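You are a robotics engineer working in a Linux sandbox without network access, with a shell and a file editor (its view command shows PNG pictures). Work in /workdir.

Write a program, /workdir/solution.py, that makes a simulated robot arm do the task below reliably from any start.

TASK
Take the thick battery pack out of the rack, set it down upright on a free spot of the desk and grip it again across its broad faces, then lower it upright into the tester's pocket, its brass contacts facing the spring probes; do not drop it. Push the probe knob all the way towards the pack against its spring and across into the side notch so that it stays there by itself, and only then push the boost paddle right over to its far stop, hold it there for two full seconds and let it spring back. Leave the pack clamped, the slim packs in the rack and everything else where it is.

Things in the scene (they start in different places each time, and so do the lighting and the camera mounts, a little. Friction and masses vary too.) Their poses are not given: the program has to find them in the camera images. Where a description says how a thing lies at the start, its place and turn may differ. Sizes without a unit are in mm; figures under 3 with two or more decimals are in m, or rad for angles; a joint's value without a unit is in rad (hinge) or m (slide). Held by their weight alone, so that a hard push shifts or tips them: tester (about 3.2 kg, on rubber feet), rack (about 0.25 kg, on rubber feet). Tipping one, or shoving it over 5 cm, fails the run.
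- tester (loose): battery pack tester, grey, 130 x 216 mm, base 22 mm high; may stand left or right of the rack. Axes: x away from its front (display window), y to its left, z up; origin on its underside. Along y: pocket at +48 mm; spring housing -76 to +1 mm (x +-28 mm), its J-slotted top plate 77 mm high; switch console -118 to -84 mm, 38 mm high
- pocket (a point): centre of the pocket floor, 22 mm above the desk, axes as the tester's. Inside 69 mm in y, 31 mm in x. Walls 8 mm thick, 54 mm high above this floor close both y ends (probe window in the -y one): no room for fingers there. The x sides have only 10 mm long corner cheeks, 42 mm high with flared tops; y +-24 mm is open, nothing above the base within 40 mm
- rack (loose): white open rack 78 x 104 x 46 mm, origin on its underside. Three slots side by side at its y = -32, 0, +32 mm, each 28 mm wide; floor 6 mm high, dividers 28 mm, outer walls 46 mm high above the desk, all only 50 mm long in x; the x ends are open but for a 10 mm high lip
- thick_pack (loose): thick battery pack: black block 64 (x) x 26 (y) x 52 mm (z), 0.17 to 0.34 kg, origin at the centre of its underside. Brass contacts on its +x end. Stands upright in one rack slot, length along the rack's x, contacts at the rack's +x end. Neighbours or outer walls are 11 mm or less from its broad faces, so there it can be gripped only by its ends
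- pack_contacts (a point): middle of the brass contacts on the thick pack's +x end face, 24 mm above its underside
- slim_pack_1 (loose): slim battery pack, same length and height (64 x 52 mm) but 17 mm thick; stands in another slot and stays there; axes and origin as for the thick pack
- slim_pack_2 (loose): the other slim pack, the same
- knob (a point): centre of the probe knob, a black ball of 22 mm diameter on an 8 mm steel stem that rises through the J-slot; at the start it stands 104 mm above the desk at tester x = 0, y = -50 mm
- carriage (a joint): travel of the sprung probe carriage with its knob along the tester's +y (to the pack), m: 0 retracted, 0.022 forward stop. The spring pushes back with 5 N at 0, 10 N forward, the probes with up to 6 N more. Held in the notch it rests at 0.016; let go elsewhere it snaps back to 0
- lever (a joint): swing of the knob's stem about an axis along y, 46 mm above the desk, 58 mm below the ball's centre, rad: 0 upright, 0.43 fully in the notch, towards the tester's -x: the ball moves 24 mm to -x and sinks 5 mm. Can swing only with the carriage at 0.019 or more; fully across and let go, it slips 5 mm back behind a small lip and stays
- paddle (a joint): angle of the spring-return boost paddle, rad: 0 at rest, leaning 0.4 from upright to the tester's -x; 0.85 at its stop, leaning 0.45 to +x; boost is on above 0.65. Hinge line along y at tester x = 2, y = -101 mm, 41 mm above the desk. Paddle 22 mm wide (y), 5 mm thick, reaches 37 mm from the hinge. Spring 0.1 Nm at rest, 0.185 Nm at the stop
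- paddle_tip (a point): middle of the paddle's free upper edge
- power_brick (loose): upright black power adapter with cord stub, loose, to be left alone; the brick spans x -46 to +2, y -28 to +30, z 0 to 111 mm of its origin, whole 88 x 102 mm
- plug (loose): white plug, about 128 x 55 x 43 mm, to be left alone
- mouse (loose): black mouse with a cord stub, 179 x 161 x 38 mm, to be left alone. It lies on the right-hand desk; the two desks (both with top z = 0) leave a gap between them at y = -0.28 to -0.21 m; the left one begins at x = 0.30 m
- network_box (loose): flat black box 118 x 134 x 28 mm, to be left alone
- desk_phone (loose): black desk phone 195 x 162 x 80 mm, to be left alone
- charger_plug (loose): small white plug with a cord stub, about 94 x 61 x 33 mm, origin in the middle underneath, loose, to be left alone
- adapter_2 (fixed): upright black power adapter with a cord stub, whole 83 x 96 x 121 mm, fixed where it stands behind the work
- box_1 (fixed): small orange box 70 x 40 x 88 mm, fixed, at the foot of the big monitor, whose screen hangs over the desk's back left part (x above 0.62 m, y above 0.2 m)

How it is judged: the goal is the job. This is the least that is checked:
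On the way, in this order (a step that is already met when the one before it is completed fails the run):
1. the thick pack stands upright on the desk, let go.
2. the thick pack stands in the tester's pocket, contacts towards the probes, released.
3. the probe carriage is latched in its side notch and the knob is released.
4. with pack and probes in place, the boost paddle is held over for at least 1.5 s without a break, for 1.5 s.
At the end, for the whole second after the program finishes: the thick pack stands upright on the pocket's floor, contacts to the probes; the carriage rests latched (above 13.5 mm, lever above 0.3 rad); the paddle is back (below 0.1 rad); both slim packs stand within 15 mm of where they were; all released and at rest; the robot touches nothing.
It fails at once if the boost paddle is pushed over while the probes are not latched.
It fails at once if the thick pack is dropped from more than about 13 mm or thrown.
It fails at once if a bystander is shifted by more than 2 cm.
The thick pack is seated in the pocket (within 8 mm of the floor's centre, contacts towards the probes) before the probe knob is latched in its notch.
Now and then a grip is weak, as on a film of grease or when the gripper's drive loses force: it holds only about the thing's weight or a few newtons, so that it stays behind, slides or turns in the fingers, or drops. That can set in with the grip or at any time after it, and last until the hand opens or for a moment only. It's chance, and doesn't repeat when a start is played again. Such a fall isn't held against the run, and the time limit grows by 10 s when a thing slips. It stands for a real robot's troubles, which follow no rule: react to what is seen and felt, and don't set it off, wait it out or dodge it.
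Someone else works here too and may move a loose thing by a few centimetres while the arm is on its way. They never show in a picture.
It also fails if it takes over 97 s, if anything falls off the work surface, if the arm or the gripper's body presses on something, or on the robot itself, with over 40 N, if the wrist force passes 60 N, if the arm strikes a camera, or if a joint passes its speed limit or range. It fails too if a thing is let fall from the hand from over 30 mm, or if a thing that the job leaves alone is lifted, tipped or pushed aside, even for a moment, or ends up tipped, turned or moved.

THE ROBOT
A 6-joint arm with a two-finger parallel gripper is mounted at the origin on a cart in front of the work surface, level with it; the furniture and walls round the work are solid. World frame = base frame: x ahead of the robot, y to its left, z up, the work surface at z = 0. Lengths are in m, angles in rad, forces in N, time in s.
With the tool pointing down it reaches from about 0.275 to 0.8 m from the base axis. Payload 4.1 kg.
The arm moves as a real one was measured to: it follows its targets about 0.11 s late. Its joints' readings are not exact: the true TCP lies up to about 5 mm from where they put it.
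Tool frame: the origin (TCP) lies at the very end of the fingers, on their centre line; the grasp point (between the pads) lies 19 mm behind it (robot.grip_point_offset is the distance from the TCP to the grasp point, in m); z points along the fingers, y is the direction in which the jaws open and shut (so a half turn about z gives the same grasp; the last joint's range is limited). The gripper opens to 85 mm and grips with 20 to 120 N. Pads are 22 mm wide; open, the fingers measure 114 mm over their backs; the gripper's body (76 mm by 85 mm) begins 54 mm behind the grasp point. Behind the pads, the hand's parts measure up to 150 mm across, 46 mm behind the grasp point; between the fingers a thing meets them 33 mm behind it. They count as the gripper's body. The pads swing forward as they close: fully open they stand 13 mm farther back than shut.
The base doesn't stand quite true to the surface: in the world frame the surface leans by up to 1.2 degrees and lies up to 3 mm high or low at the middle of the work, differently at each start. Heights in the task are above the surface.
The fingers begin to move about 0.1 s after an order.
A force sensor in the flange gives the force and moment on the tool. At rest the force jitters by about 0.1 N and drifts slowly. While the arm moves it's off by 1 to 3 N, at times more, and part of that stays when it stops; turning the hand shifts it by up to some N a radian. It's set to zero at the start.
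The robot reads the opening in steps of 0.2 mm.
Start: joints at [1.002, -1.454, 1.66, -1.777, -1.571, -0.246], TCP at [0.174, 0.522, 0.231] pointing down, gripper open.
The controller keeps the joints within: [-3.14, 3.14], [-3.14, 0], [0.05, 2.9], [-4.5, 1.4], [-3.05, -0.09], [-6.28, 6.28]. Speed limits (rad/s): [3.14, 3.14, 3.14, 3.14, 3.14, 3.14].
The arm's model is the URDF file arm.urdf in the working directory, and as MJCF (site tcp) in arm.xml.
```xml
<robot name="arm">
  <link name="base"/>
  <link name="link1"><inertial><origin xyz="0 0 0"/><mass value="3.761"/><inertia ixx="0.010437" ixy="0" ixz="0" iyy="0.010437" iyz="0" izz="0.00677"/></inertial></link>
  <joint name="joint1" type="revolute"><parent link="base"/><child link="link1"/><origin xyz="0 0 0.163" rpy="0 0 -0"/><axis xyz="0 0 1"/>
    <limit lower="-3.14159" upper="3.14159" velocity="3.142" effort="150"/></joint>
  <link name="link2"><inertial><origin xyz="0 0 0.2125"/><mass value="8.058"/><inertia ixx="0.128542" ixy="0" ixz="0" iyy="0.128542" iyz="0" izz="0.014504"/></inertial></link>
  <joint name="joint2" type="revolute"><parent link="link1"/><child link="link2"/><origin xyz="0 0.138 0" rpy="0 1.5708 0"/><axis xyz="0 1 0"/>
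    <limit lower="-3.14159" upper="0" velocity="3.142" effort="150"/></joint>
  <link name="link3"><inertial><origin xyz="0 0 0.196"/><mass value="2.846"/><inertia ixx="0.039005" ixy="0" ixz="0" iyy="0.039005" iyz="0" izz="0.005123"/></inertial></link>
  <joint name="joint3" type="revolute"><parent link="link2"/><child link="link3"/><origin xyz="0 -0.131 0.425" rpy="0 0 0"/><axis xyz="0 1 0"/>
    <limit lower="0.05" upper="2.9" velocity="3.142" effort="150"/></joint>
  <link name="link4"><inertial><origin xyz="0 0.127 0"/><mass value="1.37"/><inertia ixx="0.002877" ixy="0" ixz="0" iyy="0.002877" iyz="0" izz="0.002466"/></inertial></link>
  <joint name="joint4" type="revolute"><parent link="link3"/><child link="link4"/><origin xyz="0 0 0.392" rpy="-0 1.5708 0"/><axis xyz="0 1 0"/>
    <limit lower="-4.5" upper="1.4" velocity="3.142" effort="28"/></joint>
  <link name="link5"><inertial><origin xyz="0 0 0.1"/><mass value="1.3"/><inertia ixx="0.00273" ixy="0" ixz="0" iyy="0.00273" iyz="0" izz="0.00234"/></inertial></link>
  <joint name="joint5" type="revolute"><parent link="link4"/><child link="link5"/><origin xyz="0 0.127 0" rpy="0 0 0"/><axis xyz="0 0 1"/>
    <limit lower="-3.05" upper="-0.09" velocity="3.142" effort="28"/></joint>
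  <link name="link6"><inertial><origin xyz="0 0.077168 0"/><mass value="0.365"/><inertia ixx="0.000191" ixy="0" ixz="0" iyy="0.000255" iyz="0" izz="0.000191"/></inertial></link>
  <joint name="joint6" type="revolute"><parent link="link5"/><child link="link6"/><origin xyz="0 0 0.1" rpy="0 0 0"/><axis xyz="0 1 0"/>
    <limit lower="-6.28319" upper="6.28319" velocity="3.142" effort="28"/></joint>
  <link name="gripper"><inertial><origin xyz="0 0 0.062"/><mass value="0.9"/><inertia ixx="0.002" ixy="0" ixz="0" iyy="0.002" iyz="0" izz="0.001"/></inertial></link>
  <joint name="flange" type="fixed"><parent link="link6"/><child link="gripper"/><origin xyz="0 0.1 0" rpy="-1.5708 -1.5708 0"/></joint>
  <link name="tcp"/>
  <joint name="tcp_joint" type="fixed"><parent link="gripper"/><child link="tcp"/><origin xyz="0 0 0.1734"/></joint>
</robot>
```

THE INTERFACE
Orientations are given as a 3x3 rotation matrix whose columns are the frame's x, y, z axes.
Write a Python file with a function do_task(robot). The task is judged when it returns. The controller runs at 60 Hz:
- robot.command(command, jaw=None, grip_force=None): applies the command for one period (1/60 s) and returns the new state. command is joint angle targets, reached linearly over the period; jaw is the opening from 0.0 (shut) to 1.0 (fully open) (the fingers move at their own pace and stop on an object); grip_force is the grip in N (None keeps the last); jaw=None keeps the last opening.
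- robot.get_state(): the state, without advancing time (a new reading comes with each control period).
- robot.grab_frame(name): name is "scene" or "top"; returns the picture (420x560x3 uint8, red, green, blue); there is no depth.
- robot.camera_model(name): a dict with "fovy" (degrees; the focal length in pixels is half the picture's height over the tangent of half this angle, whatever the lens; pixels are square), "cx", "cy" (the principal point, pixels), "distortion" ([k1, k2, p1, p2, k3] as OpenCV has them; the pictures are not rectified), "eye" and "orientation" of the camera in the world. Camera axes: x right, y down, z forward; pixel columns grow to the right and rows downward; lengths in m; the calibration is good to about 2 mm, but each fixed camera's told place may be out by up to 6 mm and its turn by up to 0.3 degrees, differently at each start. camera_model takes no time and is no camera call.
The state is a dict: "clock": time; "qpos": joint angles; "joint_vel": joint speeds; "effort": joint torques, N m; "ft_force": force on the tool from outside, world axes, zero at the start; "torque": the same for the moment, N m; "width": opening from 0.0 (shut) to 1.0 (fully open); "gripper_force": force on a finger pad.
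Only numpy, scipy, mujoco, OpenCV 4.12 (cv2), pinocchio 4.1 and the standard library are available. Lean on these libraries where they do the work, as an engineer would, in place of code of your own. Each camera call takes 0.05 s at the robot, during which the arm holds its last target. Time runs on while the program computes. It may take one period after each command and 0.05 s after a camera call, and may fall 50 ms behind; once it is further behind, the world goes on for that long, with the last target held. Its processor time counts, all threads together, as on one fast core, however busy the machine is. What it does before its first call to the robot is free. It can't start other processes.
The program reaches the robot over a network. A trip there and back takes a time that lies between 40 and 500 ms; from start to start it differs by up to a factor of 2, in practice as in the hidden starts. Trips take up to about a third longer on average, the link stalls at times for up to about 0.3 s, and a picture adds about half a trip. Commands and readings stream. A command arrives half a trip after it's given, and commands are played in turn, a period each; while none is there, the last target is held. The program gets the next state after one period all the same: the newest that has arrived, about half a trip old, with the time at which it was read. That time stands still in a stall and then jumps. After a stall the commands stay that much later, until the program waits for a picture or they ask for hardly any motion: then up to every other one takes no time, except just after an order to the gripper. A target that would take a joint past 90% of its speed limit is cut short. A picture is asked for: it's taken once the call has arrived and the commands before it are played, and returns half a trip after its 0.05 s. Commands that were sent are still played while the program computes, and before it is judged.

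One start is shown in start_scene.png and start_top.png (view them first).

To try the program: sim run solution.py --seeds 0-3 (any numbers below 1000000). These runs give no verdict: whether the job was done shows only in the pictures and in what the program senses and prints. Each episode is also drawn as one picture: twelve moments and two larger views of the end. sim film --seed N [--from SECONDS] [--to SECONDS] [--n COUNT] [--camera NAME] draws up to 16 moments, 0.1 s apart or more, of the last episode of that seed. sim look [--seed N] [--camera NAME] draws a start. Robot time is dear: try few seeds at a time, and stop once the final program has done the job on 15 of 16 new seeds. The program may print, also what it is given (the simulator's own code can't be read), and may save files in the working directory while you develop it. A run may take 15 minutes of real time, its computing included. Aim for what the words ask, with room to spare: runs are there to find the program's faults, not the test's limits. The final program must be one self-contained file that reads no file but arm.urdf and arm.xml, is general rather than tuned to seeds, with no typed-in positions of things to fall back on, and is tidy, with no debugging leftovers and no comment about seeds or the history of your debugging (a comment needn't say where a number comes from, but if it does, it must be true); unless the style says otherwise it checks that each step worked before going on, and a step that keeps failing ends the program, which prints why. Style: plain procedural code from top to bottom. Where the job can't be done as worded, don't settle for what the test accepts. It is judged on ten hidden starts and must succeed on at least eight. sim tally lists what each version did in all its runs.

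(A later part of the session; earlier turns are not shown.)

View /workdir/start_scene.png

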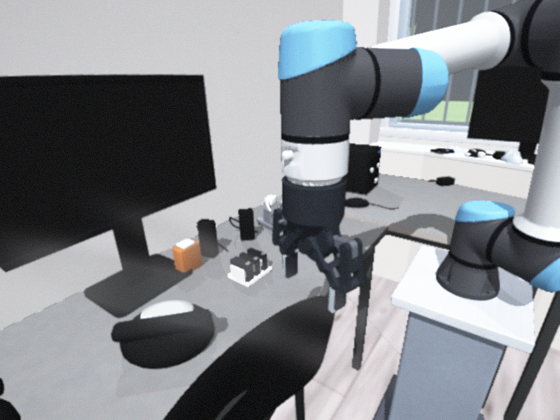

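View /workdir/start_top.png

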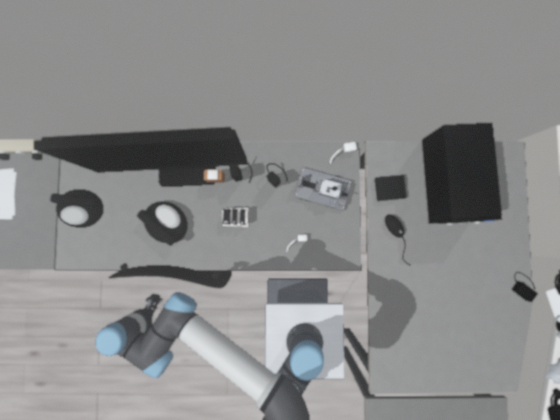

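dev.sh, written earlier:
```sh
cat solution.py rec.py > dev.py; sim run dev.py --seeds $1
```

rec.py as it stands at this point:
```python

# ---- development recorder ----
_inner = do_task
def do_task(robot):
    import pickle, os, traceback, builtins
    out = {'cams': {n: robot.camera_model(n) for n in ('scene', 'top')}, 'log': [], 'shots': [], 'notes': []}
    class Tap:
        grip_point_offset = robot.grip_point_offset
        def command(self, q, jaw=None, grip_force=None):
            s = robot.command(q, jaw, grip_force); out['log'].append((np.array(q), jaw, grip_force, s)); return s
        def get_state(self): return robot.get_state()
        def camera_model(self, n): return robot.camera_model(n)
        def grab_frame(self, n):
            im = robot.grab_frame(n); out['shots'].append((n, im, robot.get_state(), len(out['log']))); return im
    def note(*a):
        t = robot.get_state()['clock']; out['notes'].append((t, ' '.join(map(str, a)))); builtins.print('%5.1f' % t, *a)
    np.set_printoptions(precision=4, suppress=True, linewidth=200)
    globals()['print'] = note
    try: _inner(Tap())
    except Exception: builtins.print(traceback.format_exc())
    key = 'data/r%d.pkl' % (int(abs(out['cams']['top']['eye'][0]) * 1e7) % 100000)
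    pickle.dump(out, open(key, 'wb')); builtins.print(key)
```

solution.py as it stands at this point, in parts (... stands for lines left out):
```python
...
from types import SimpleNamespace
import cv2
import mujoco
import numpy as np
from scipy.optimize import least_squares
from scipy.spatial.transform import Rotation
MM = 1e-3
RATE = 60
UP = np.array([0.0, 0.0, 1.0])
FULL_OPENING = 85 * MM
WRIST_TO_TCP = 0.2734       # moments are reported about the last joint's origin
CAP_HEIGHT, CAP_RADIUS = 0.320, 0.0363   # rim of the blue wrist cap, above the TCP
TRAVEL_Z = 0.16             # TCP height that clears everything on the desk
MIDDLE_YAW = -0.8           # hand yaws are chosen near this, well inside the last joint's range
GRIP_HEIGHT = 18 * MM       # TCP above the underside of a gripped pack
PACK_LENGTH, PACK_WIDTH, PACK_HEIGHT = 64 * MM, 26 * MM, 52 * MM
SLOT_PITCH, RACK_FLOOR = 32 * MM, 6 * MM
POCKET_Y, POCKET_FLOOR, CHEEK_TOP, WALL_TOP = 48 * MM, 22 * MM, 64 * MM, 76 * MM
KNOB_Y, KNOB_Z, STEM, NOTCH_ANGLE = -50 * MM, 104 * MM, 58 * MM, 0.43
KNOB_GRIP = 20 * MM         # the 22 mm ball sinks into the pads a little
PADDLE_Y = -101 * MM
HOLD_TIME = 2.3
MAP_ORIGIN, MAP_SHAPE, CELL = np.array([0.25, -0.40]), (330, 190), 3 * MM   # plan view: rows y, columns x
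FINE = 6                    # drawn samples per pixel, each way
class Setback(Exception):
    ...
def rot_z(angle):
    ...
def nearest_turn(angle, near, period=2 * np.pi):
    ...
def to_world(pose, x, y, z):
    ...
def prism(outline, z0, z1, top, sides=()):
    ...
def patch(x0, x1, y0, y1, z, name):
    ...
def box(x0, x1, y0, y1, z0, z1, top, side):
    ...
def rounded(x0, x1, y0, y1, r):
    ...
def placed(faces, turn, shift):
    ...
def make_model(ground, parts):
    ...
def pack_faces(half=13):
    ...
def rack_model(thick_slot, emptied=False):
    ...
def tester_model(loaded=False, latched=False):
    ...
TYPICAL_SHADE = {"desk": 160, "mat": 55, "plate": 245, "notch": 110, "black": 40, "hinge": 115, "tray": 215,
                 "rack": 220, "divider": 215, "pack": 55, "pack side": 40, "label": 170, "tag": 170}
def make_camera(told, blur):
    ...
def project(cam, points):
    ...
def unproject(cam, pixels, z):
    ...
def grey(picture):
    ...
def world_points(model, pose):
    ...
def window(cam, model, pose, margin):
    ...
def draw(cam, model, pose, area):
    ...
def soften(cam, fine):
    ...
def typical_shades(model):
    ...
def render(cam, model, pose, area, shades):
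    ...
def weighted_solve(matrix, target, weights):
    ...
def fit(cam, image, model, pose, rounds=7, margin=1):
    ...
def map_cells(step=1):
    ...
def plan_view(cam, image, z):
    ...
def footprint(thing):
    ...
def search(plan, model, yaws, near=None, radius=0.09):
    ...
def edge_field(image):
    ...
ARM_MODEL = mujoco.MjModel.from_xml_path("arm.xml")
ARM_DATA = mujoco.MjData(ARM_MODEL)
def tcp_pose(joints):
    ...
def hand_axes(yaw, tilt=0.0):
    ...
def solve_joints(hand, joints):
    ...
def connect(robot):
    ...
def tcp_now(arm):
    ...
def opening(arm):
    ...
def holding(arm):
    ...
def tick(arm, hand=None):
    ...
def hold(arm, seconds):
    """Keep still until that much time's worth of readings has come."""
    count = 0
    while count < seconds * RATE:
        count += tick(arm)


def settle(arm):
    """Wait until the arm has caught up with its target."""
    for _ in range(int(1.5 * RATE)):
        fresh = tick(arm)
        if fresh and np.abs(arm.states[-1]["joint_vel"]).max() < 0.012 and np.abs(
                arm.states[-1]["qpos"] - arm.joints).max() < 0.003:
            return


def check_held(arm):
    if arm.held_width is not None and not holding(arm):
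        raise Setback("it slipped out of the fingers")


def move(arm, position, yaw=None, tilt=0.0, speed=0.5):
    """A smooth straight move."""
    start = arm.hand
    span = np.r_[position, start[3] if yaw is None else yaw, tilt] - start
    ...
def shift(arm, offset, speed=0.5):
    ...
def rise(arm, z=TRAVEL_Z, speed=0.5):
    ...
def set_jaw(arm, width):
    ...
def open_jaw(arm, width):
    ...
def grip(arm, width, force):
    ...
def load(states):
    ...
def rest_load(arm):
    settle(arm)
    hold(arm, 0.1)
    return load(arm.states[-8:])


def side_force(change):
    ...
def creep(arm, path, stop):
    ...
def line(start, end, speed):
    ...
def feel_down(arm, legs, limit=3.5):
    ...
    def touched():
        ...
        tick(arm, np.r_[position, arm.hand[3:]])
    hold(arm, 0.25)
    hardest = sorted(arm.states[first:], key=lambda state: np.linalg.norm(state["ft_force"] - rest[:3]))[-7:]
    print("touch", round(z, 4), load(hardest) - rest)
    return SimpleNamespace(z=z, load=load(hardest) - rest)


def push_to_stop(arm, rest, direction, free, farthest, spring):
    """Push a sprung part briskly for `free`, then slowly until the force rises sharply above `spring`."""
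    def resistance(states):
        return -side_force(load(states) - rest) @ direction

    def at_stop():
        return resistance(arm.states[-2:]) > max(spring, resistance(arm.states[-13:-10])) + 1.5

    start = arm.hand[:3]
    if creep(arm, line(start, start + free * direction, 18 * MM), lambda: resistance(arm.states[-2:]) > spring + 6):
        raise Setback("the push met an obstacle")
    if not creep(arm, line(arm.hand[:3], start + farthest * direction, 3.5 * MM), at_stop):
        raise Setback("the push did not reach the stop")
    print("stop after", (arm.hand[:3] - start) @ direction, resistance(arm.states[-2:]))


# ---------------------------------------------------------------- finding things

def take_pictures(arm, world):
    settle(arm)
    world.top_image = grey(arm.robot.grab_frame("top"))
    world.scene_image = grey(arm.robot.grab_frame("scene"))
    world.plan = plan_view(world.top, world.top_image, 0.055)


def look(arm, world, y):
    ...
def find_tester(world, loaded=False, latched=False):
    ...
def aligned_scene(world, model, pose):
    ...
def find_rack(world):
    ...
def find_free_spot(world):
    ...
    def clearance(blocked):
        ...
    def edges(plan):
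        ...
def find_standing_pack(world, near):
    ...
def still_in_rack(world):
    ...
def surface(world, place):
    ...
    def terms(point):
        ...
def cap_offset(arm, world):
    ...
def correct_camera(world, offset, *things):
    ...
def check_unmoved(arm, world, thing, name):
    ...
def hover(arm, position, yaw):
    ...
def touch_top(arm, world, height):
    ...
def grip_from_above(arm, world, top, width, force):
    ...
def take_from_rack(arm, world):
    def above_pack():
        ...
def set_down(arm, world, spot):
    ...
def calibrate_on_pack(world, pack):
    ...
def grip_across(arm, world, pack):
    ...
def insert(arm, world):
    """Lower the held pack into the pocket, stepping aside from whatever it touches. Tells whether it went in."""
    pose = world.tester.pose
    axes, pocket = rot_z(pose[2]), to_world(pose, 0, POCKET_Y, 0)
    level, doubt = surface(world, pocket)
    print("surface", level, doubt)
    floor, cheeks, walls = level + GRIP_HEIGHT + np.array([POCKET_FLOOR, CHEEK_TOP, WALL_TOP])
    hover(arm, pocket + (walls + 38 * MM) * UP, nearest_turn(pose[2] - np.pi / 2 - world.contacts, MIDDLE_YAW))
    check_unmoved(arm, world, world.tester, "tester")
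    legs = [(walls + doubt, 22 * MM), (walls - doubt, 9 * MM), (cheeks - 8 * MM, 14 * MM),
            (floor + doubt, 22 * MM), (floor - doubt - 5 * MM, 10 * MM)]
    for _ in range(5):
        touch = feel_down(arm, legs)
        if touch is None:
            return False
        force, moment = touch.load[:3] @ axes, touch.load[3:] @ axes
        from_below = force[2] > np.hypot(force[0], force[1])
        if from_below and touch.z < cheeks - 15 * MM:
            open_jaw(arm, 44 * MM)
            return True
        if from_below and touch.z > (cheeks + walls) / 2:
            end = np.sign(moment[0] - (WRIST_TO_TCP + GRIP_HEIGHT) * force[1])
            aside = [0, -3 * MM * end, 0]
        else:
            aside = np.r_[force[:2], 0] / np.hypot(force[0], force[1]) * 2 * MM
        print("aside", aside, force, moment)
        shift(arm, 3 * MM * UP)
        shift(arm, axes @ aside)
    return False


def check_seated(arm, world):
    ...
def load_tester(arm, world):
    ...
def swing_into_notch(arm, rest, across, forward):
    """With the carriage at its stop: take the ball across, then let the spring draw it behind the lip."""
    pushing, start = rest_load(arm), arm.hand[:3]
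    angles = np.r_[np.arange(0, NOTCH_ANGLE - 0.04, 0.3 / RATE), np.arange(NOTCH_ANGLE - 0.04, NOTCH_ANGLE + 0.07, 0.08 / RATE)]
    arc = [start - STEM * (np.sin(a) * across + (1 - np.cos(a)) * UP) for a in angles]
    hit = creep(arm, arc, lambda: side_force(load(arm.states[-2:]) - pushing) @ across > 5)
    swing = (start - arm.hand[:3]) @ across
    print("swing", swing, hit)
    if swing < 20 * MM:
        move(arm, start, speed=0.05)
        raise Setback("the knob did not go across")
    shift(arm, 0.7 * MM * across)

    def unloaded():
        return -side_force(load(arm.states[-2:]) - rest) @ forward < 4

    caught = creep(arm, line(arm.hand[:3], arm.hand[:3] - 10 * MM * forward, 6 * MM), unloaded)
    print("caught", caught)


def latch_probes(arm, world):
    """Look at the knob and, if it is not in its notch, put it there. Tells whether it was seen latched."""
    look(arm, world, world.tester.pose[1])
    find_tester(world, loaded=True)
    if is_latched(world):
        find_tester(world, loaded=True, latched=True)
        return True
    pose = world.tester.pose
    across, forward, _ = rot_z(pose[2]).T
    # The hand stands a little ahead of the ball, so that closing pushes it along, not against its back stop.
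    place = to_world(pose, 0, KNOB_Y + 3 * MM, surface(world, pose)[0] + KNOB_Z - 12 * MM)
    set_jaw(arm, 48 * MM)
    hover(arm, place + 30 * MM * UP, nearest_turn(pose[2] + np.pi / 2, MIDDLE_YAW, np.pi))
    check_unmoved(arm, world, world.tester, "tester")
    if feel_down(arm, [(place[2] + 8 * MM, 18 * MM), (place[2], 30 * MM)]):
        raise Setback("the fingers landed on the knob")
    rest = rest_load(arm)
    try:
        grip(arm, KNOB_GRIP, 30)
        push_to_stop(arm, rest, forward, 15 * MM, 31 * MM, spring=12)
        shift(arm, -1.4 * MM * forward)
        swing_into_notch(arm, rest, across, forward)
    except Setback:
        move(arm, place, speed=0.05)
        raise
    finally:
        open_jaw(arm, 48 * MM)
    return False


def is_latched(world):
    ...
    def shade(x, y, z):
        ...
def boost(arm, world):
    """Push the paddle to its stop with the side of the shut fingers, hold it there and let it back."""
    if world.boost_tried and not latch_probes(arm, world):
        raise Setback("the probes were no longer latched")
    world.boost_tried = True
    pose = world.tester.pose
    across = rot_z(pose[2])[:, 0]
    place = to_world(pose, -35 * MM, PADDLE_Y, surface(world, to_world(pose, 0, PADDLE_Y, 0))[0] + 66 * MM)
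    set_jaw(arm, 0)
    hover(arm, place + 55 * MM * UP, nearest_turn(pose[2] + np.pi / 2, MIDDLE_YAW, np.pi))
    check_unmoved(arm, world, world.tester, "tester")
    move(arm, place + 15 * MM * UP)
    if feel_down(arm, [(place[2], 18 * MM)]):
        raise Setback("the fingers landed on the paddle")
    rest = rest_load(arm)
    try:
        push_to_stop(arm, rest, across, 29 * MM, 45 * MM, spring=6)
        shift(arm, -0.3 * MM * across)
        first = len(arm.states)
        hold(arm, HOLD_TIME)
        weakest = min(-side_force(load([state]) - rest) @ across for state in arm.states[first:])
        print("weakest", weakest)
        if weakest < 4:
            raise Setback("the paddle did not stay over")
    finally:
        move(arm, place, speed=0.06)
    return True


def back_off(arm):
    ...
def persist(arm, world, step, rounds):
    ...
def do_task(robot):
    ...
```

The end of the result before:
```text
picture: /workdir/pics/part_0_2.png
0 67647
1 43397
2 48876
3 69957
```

```bash
cd /workdir; python - <<'E'
s=open('solution.py').read()
def rep(a,b):
    global s
    assert s.count(a)==1,(s.count(a),a)
    s=s.replace(a,b)
def between(a,b,new):
    global s
    i=s.index(a); j=s.index(b,i) if b else len(s)
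    s=s[:i]+new+s[j:]
between('def settle','def check_held','''def settle(arm):
    """Wait until the arm has caught up with its target, or as near as a load lets it."""
    readings = 0
    while readings < RATE:
        if tick(arm):
            readings += 1
            state = arm.states[-1]
            near = np.abs(state["qpos"] - arm.joints).max() < (0.002 if readings < 0.3 * RATE else 0.01)
            if near and np.abs(state["joint_vel"]).max() < 0.02:
                return


''')
rep('''    hold(arm, 0.1)
    return load(arm.states[-8:])''','''    hold(arm, 0.05)
    return load(arm.states[-5:])''')
between('def push_to_stop','# ---------------------------------------------------------------- finding things','''def push_to_stop(arm, rest, direction, free, farthest, spring):
    """Push a sprung part briskly for `free`, then slowly until the force rises sharply above `spring`."""
    def resistance(states):
        return -side_force(load(states) - rest) @ direction

    def at_stop():
        earlier = max(arm.states[-12:], key=lambda state: -abs(state["clock"] - arm.states[-1]["clock"] + 0.17))
        gone = (tcp_now(arm) - tcp_pose(earlier["qpos"])[0]) @ direction
        now = resistance(arm.states[-2:])
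        return now > spring + 10 or now > max(spring, resistance([earlier])) + 0.5 + gone / MM

    start = arm.hand[:3]
    brisk = line(start, start + free * direction, 20 * MM)
    if not creep(arm, brisk + line(brisk[-1], start + farthest * direction, 4 * MM), at_stop):
        raise Setback("the push did not reach the stop")
    print("stop after", (arm.hand[:3] - start) @ direction, resistance(arm.states[-2:]))
    if (arm.hand[:3] - start) @ direction < free:
        raise Setback("the push met an obstacle")


''')
rep('''        push_to_stop(arm, rest, forward, 15 * MM, 31 * MM, spring=12)
        shift(arm, -1.4 * MM * forward)''','''        shift(arm, -0.7 * MM * UP)      # leaning on the tester keeps it from sliding under the push
        push_to_stop(arm, rest, forward, 16 * MM, 29 * MM, spring=12)
        shift(arm, -1.2 * MM * forward)''')
rep("np.r_[np.arange(0, NOTCH_ANGLE - 0.04, 0.3 / RATE), np.arange(NOTCH_ANGLE - 0.04, NOTCH_ANGLE + 0.07, 0.08 / RATE)]","np.r_[np.arange(0, NOTCH_ANGLE, 0.35 / RATE), np.arange(NOTCH_ANGLE, NOTCH_ANGLE + 0.1, 0.09 / RATE)]")
rep("- pushing) @ across > 5)","- pushing) @ across > 4)")
rep("arm.hand[:3] - 10 * MM * forward, 6 * MM)","arm.hand[:3] - 11 * MM * forward, 9 * MM)")
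rep("@ forward < 4\n","@ forward < 7\n")
rep("(walls - doubt, 9 * MM), (cheeks - 8 * MM, 14 * MM)","(walls - doubt, 12 * MM), (cheeks - 6 * MM, 15 * MM)")
rep("push_to_stop(arm, rest, across, 29 * MM, 45 * MM, spring=6)","push_to_stop(arm, rest, across, 30 * MM, 45 * MM, spring=6)")
open('solution.py','w').write(s)
r=open('rec.py').read()
r=r.replace("s = robot.command(q, jaw, grip_force); out","s = robot.command(q, jaw, grip_force)\n            if s['clock'] > STOP_AT: raise KeyboardInterrupt\n            out").replace("    except Exception:","    except KeyboardInterrupt: pass\n    except Exception:").replace("_inner = do_task","_inner = do_task\nSTOP_AT = 96")
open('rec.py','w').write(r)
E
sh dev.sh 2,20,23 | grep -v -e surface -e 'top \[' -e scene
```

```text
seed 2: ran (97.45 s, 0.87 s of it while the program computed)
  peaks (forces smoothed over 0.04 s; joint_speed as a share of its limit): {'wrist_N': 22.96, 'joint_speed': 0.69}; upsets: ['tester was moved 19 mm at 24.2 s']
  printed:
      1.9 tester [ 0.4511 -0.0588 -0.2849] 0.88 0.61
      2.1 rack [ 0.4911  0.2185 -0.7203] 1 0.8
      2.2 spot 0.595 0.09799999999999998 0.10312559
      3.8 cap [-0.0031 -0.0048]
      3.9 unmoved? rack 0.96 [0 0]
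      5.9 touch 0.0617 [-4.8851 -0.1205 15.6316  0.0624  1.315  -0.006 ]
     14.8 touch 0.0206 [-2.554  -0.2281 13.9108  0.2384  0.7466  0.066 ]
     17.4 tester [ 0.4478 -0.0637 -0.2819] 0.88 0.61
     17.4 in rack? [ 0.488   0.213  -0.7228] [(0.58), (0.83)]
     17.4 pack [0.5911 0.0831 1.2495] [((0.89), 47), ((0.86), 10)]
     17.4 pack error [-0.0154 -0.0003] -0.03635370377706959
     20.0 unmoved? pack 0.92 [0 0]
     22.0 touch 0.0538 [-3.615  -0.6498 12.9537 -0.1342  0.9368  0.0096]
     29.0 unmoved? tester 0.5 [-3 -2]
     29.0 load_tester: the tester has been moved
     30.5 tester [ 0.4646 -0.0723 -0.2817] 0.8 0.8
     30.5 in rack? [ 0.4881  0.2129 -0.7274] [(0.59), (0.82)]
     32.3 unmoved? tester 0.64 [0 0]
     35.1 touch 0.0925 [-1.6847  1.8497 13.3732 -0.031   0.577  -0.0838]
     35.1 aside [0, (0.003), 0] [-2.1325  1.3085 13.3732] [-0.1902  0.5457 -0.0838]
     36.5 touch 0.0921 [-2.8528  3.0115 15.9976  0.1862  0.892  -0.1206]
     36.5 aside [0, (0.003), 0] [-3.5775  2.0999 15.9976] [-0.0691  0.9086 -0.1206]
     37.8 touch 0.0921 [-2.2478  2.6176 15.2242  0.1518  0.816  -0.1217]
     37.8 aside [0, (0.003), 0] [-2.8868  1.8896 15.2242] [-0.081   0.8261 -0.1217]
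     39.0 touch 0.092 [-1.7226  3.2094 14.2067  0.1268  0.7415 -0.1204]
     39.0 aside [0, (0.003), 0] [-2.5468  2.6041 14.2067] [-0.0843  0.7475 -0.1204]
     40.4 touch 0.0919 [-1.8798  2.3664 13.931   0.0982  0.7087 -0.1162]
     40.4 aside [0, (0.003), 0] [-2.4635  1.7506 13.931 ] [-0.1027  0.708  -0.1162]
     40.8 spot 0.5920000000000001 0.09499999999999997 0.10377208
     45.2 touch 0.0206 [-2.7144 -0.2853 12.9428  0.0166  0.7474  0.0261]
     47.8 tester [ 0.4643 -0.0727 -0.283 ] 0.88 0.58
     47.8 in rack? [ 0.488   0.2129 -0.7179] [(0.58), (0.82)]
     47.8 pack [0.5892 0.0777 1.331 ] [((0.81), 102), ((0.65), -6)]
     51.8 unmoved? pack 0.92 [0 0]
     53.5 touch 0.0537 [-3.8871 -0.3859 14.6684 -0.0827  1.0456  0.0073]
     60.6 unmoved? tester 0.62 [0 0]
     66.0 touch 0.046 [ 0.8879  3.5571  0.0519  0.9298 -0.2919 -0.0058]
     66.0 aside [-0.0001  0.002   0.    ] [-0.1408  3.6635  0.0519] [ 0.9743 -0.0206 -0.0058]
     67.8 touch 0.0404 [-4.1551 -0.0628 16.729   0.4235  1.0753  0.0695]
     71.1 touch 0.0735 [-4.0586  1.3507 17.7949  0.4795  1.2337  0.0044]
     73.1 tester [ 0.4656 -0.0733 -0.3057] 0.88 0.65
     73.1 latched? 227.4024 92.53224 244.38971
     75.5 unmoved? tester 0.91 [0 0]
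     80.8 stop after 0.02366666666666666 17.451816528463354
     83.5 swing 0.028440739658916598 True
     84.8 caught True
     86.9 tester [ 0.4653 -0.0729 -0.3105] 0.69 0.85
     86.9 latched? 91.4476 218.07126 244.83417
     86.9 tester [ 0.4653 -0.073  -0.3012] 0.87 0.73
     88.5 unmoved? tester 0.96 [0 0]
     93.6 stop after 0.0370666666666667 9.175650508374979
    data/r48876.pkl
seed 20: ran (21.85 s, 0.66 s of it while the program computed)
  peaks (forces smoothed over 0.04 s; joint_speed as a share of its limit): {'wrist_N': 21.28, 'joint_speed': 0.67}; upsets: ['tester was moved 26 mm at 2.6 s']
  printed:
      1.9 tester [0.5163 0.1555 0.0037] 0.7 1.14
      2.1 rack [ 0.4126 -0.1442  0.0665] 0 0.72
      2.1 spot 0.5680000000000001 -0.136 0.102
      4.4 cap [0.0015 0.0055]
      4.5 unmoved? rack 0.9 [0 0]
      6.7 touch 0.062 [-4.7966  2.5056 19.3051  0.6825  1.3342 -0.0057]
     15.6 touch 0.0249 [-2.389   1.1101 13.6567  0.2074  0.5453 -0.0071]
     18.0 tester [0.4958 0.1764 0.0083] 0.75 1.16
     18.1 in rack? [ 0.409  -0.1385  0.0547] [(0.53), (0.73)]
     18.1 pack [ 0.5719 -0.1318 -1.4507] [((0.65), 49), ((0.65), -6)]
     18.1 load_tester: the pack is not to be seen
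     18.6 tester [0.4958 0.1764 0.0099] 0.75 1.16
     18.7 in rack? [ 0.4089 -0.1384  0.0544] [(0.53), (0.73)]
     18.7 pack [ 0.5719 -0.132  -1.4417] [((0.65), 50), ((0.64), -7)]
     18.7 load_tester: the pack is not to be seen
     19.2 tester [0.4957 0.1764 0.0121] 0.75 1.16
     19.3 in rack? [ 0.409  -0.1385  0.0546] [(0.53), (0.73)]
     19.3 pack [ 0.5717 -0.1318 -1.4416] [((0.64), 51), ((0.64), -6)]
     19.3 load_tester: the pack is not to be seen
     19.8 tester [0.4957 0.1764 0.0134] 0.75 1.16
     19.9 in rack? [ 0.4089 -0.1385  0.0554] [(0.53), (0.73)]
     19.9 pack [ 0.5719 -0.1318 -1.4453] [((0.65), 50), ((0.64), -5)]
     19.9 load_tester: the pack is not to be seen
     20.4 tester [0.4957 0.1764 0.0142] 0.75 1.16
     20.5 in rack? [ 0.4089 -0.1385  0.0537] [(0.52), (0.73)]
     20.5 pack [ 0.5718 -0.1319 -1.4394] [((0.65), 51), ((0.65), -6)]
     20.5 load_tester: the pack is not to be seen
     20.5 Giving up at load_tester: the pack is not to be seen.
    data/r33861.pkl
seed 23: ran (32.97 s, 0.72 s of it while the program computed)
  peaks (forces smoothed over 0.04 s; joint_speed as a share of its limit): {'wrist_N': 19.14, 'joint_speed': 0.68}; upsets: ['tester was moved 27 mm at 29.7 s']
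  printed:
      2.0 tester [ 0.4487 -0.0205 -0.2621] 0.9 0.68
      2.1 rack [ 0.5038  0.2611 -0.0904] 1 0.81
      2.1 spot 0.391 0.374 0.096534885
      3.7 cap [ 0.0005 -0.0007]
      3.9 unmoved? rack 0.97 [0 0]
      6.0 touch 0.0612 [-4.8033 -1.4076 14.4111 -0.4591  1.2158 -0.0057]
     15.7 touch 0.0195 [-3.0883 -1.6171 17.2391 -0.5963  0.7415 -0.0365]
     17.9 tester [ 0.4496 -0.0215 -0.2676] 0.9 0.67
     17.9 in rack? [ 0.5064  0.2607 -0.1146] [(0.66), (0.8)]
     18.0 pack [0.3945 0.3551 1.319 ] [((0.8), 63), ((0.83), 57)]
     18.0 load_tester: the pack is not to be seen
     18.5 tester [ 0.4496 -0.0215 -0.2676] 0.9 0.67
     18.6 in rack? [ 0.5065  0.2608 -0.1159] [(0.48), (0.8)]
     18.6 pack [0.3943 0.3548 1.3162] [((0.79), 64), ((0.83), 60)]
     18.6 load_tester: the pack is not to be seen
     19.1 tester [ 0.4496 -0.0215 -0.2678] 0.9 0.68
     19.1 in rack? [ 0.5065  0.2608 -0.1143] [(0.65), (0.8)]
     19.1 pack [0.3944 0.355  1.3158] [((0.79), 65), ((0.83), 57)]
     19.1 load_tester: the pack is not to be seen
     19.7 tester [ 0.4496 -0.0215 -0.2686] 0.9 0.68
     19.8 in rack? [ 0.5065  0.2608 -0.1124] [(0.49), (0.8)]
     19.8 pack [0.3944 0.3548 1.3172] [((0.8), 66), ((0.83), 58)]
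     19.8 load_tester: the pack is not to be seen
     20.4 tester [ 0.4496 -0.0215 -0.2681] 0.9 0.67
     20.4 in rack? [ 0.5066  0.2608 -0.1126] [(0.48), (0.8)]
     20.4 pack [0.3944 0.355  1.3163] [((0.81), 65), ((0.83), 55)]
     20.4 pack error [-0.0175 -0.0081] 0.0076229490333279415
     22.5 unmoved? pack 0.97 [0 0]
     24.6 touch 0.0531 [-2.8287 -3.528  17.3098 -1.0077  0.8303  0.0179]
     31.3 unmoved? tester 0.71 [-8  0]
     31.3 load_tester: the tester has been moved
     31.6 Giving up at load_tester: the tester has been moved.
    data/r71352.pkl
seed 2 drawn, picture: /workdir/pics/film_35_2.png
seed 20 drawn, picture: /workdir/pics/film_35_20.png
seed 23 drawn, picture: /workdir/pics/film_35_23.png
3 run
```

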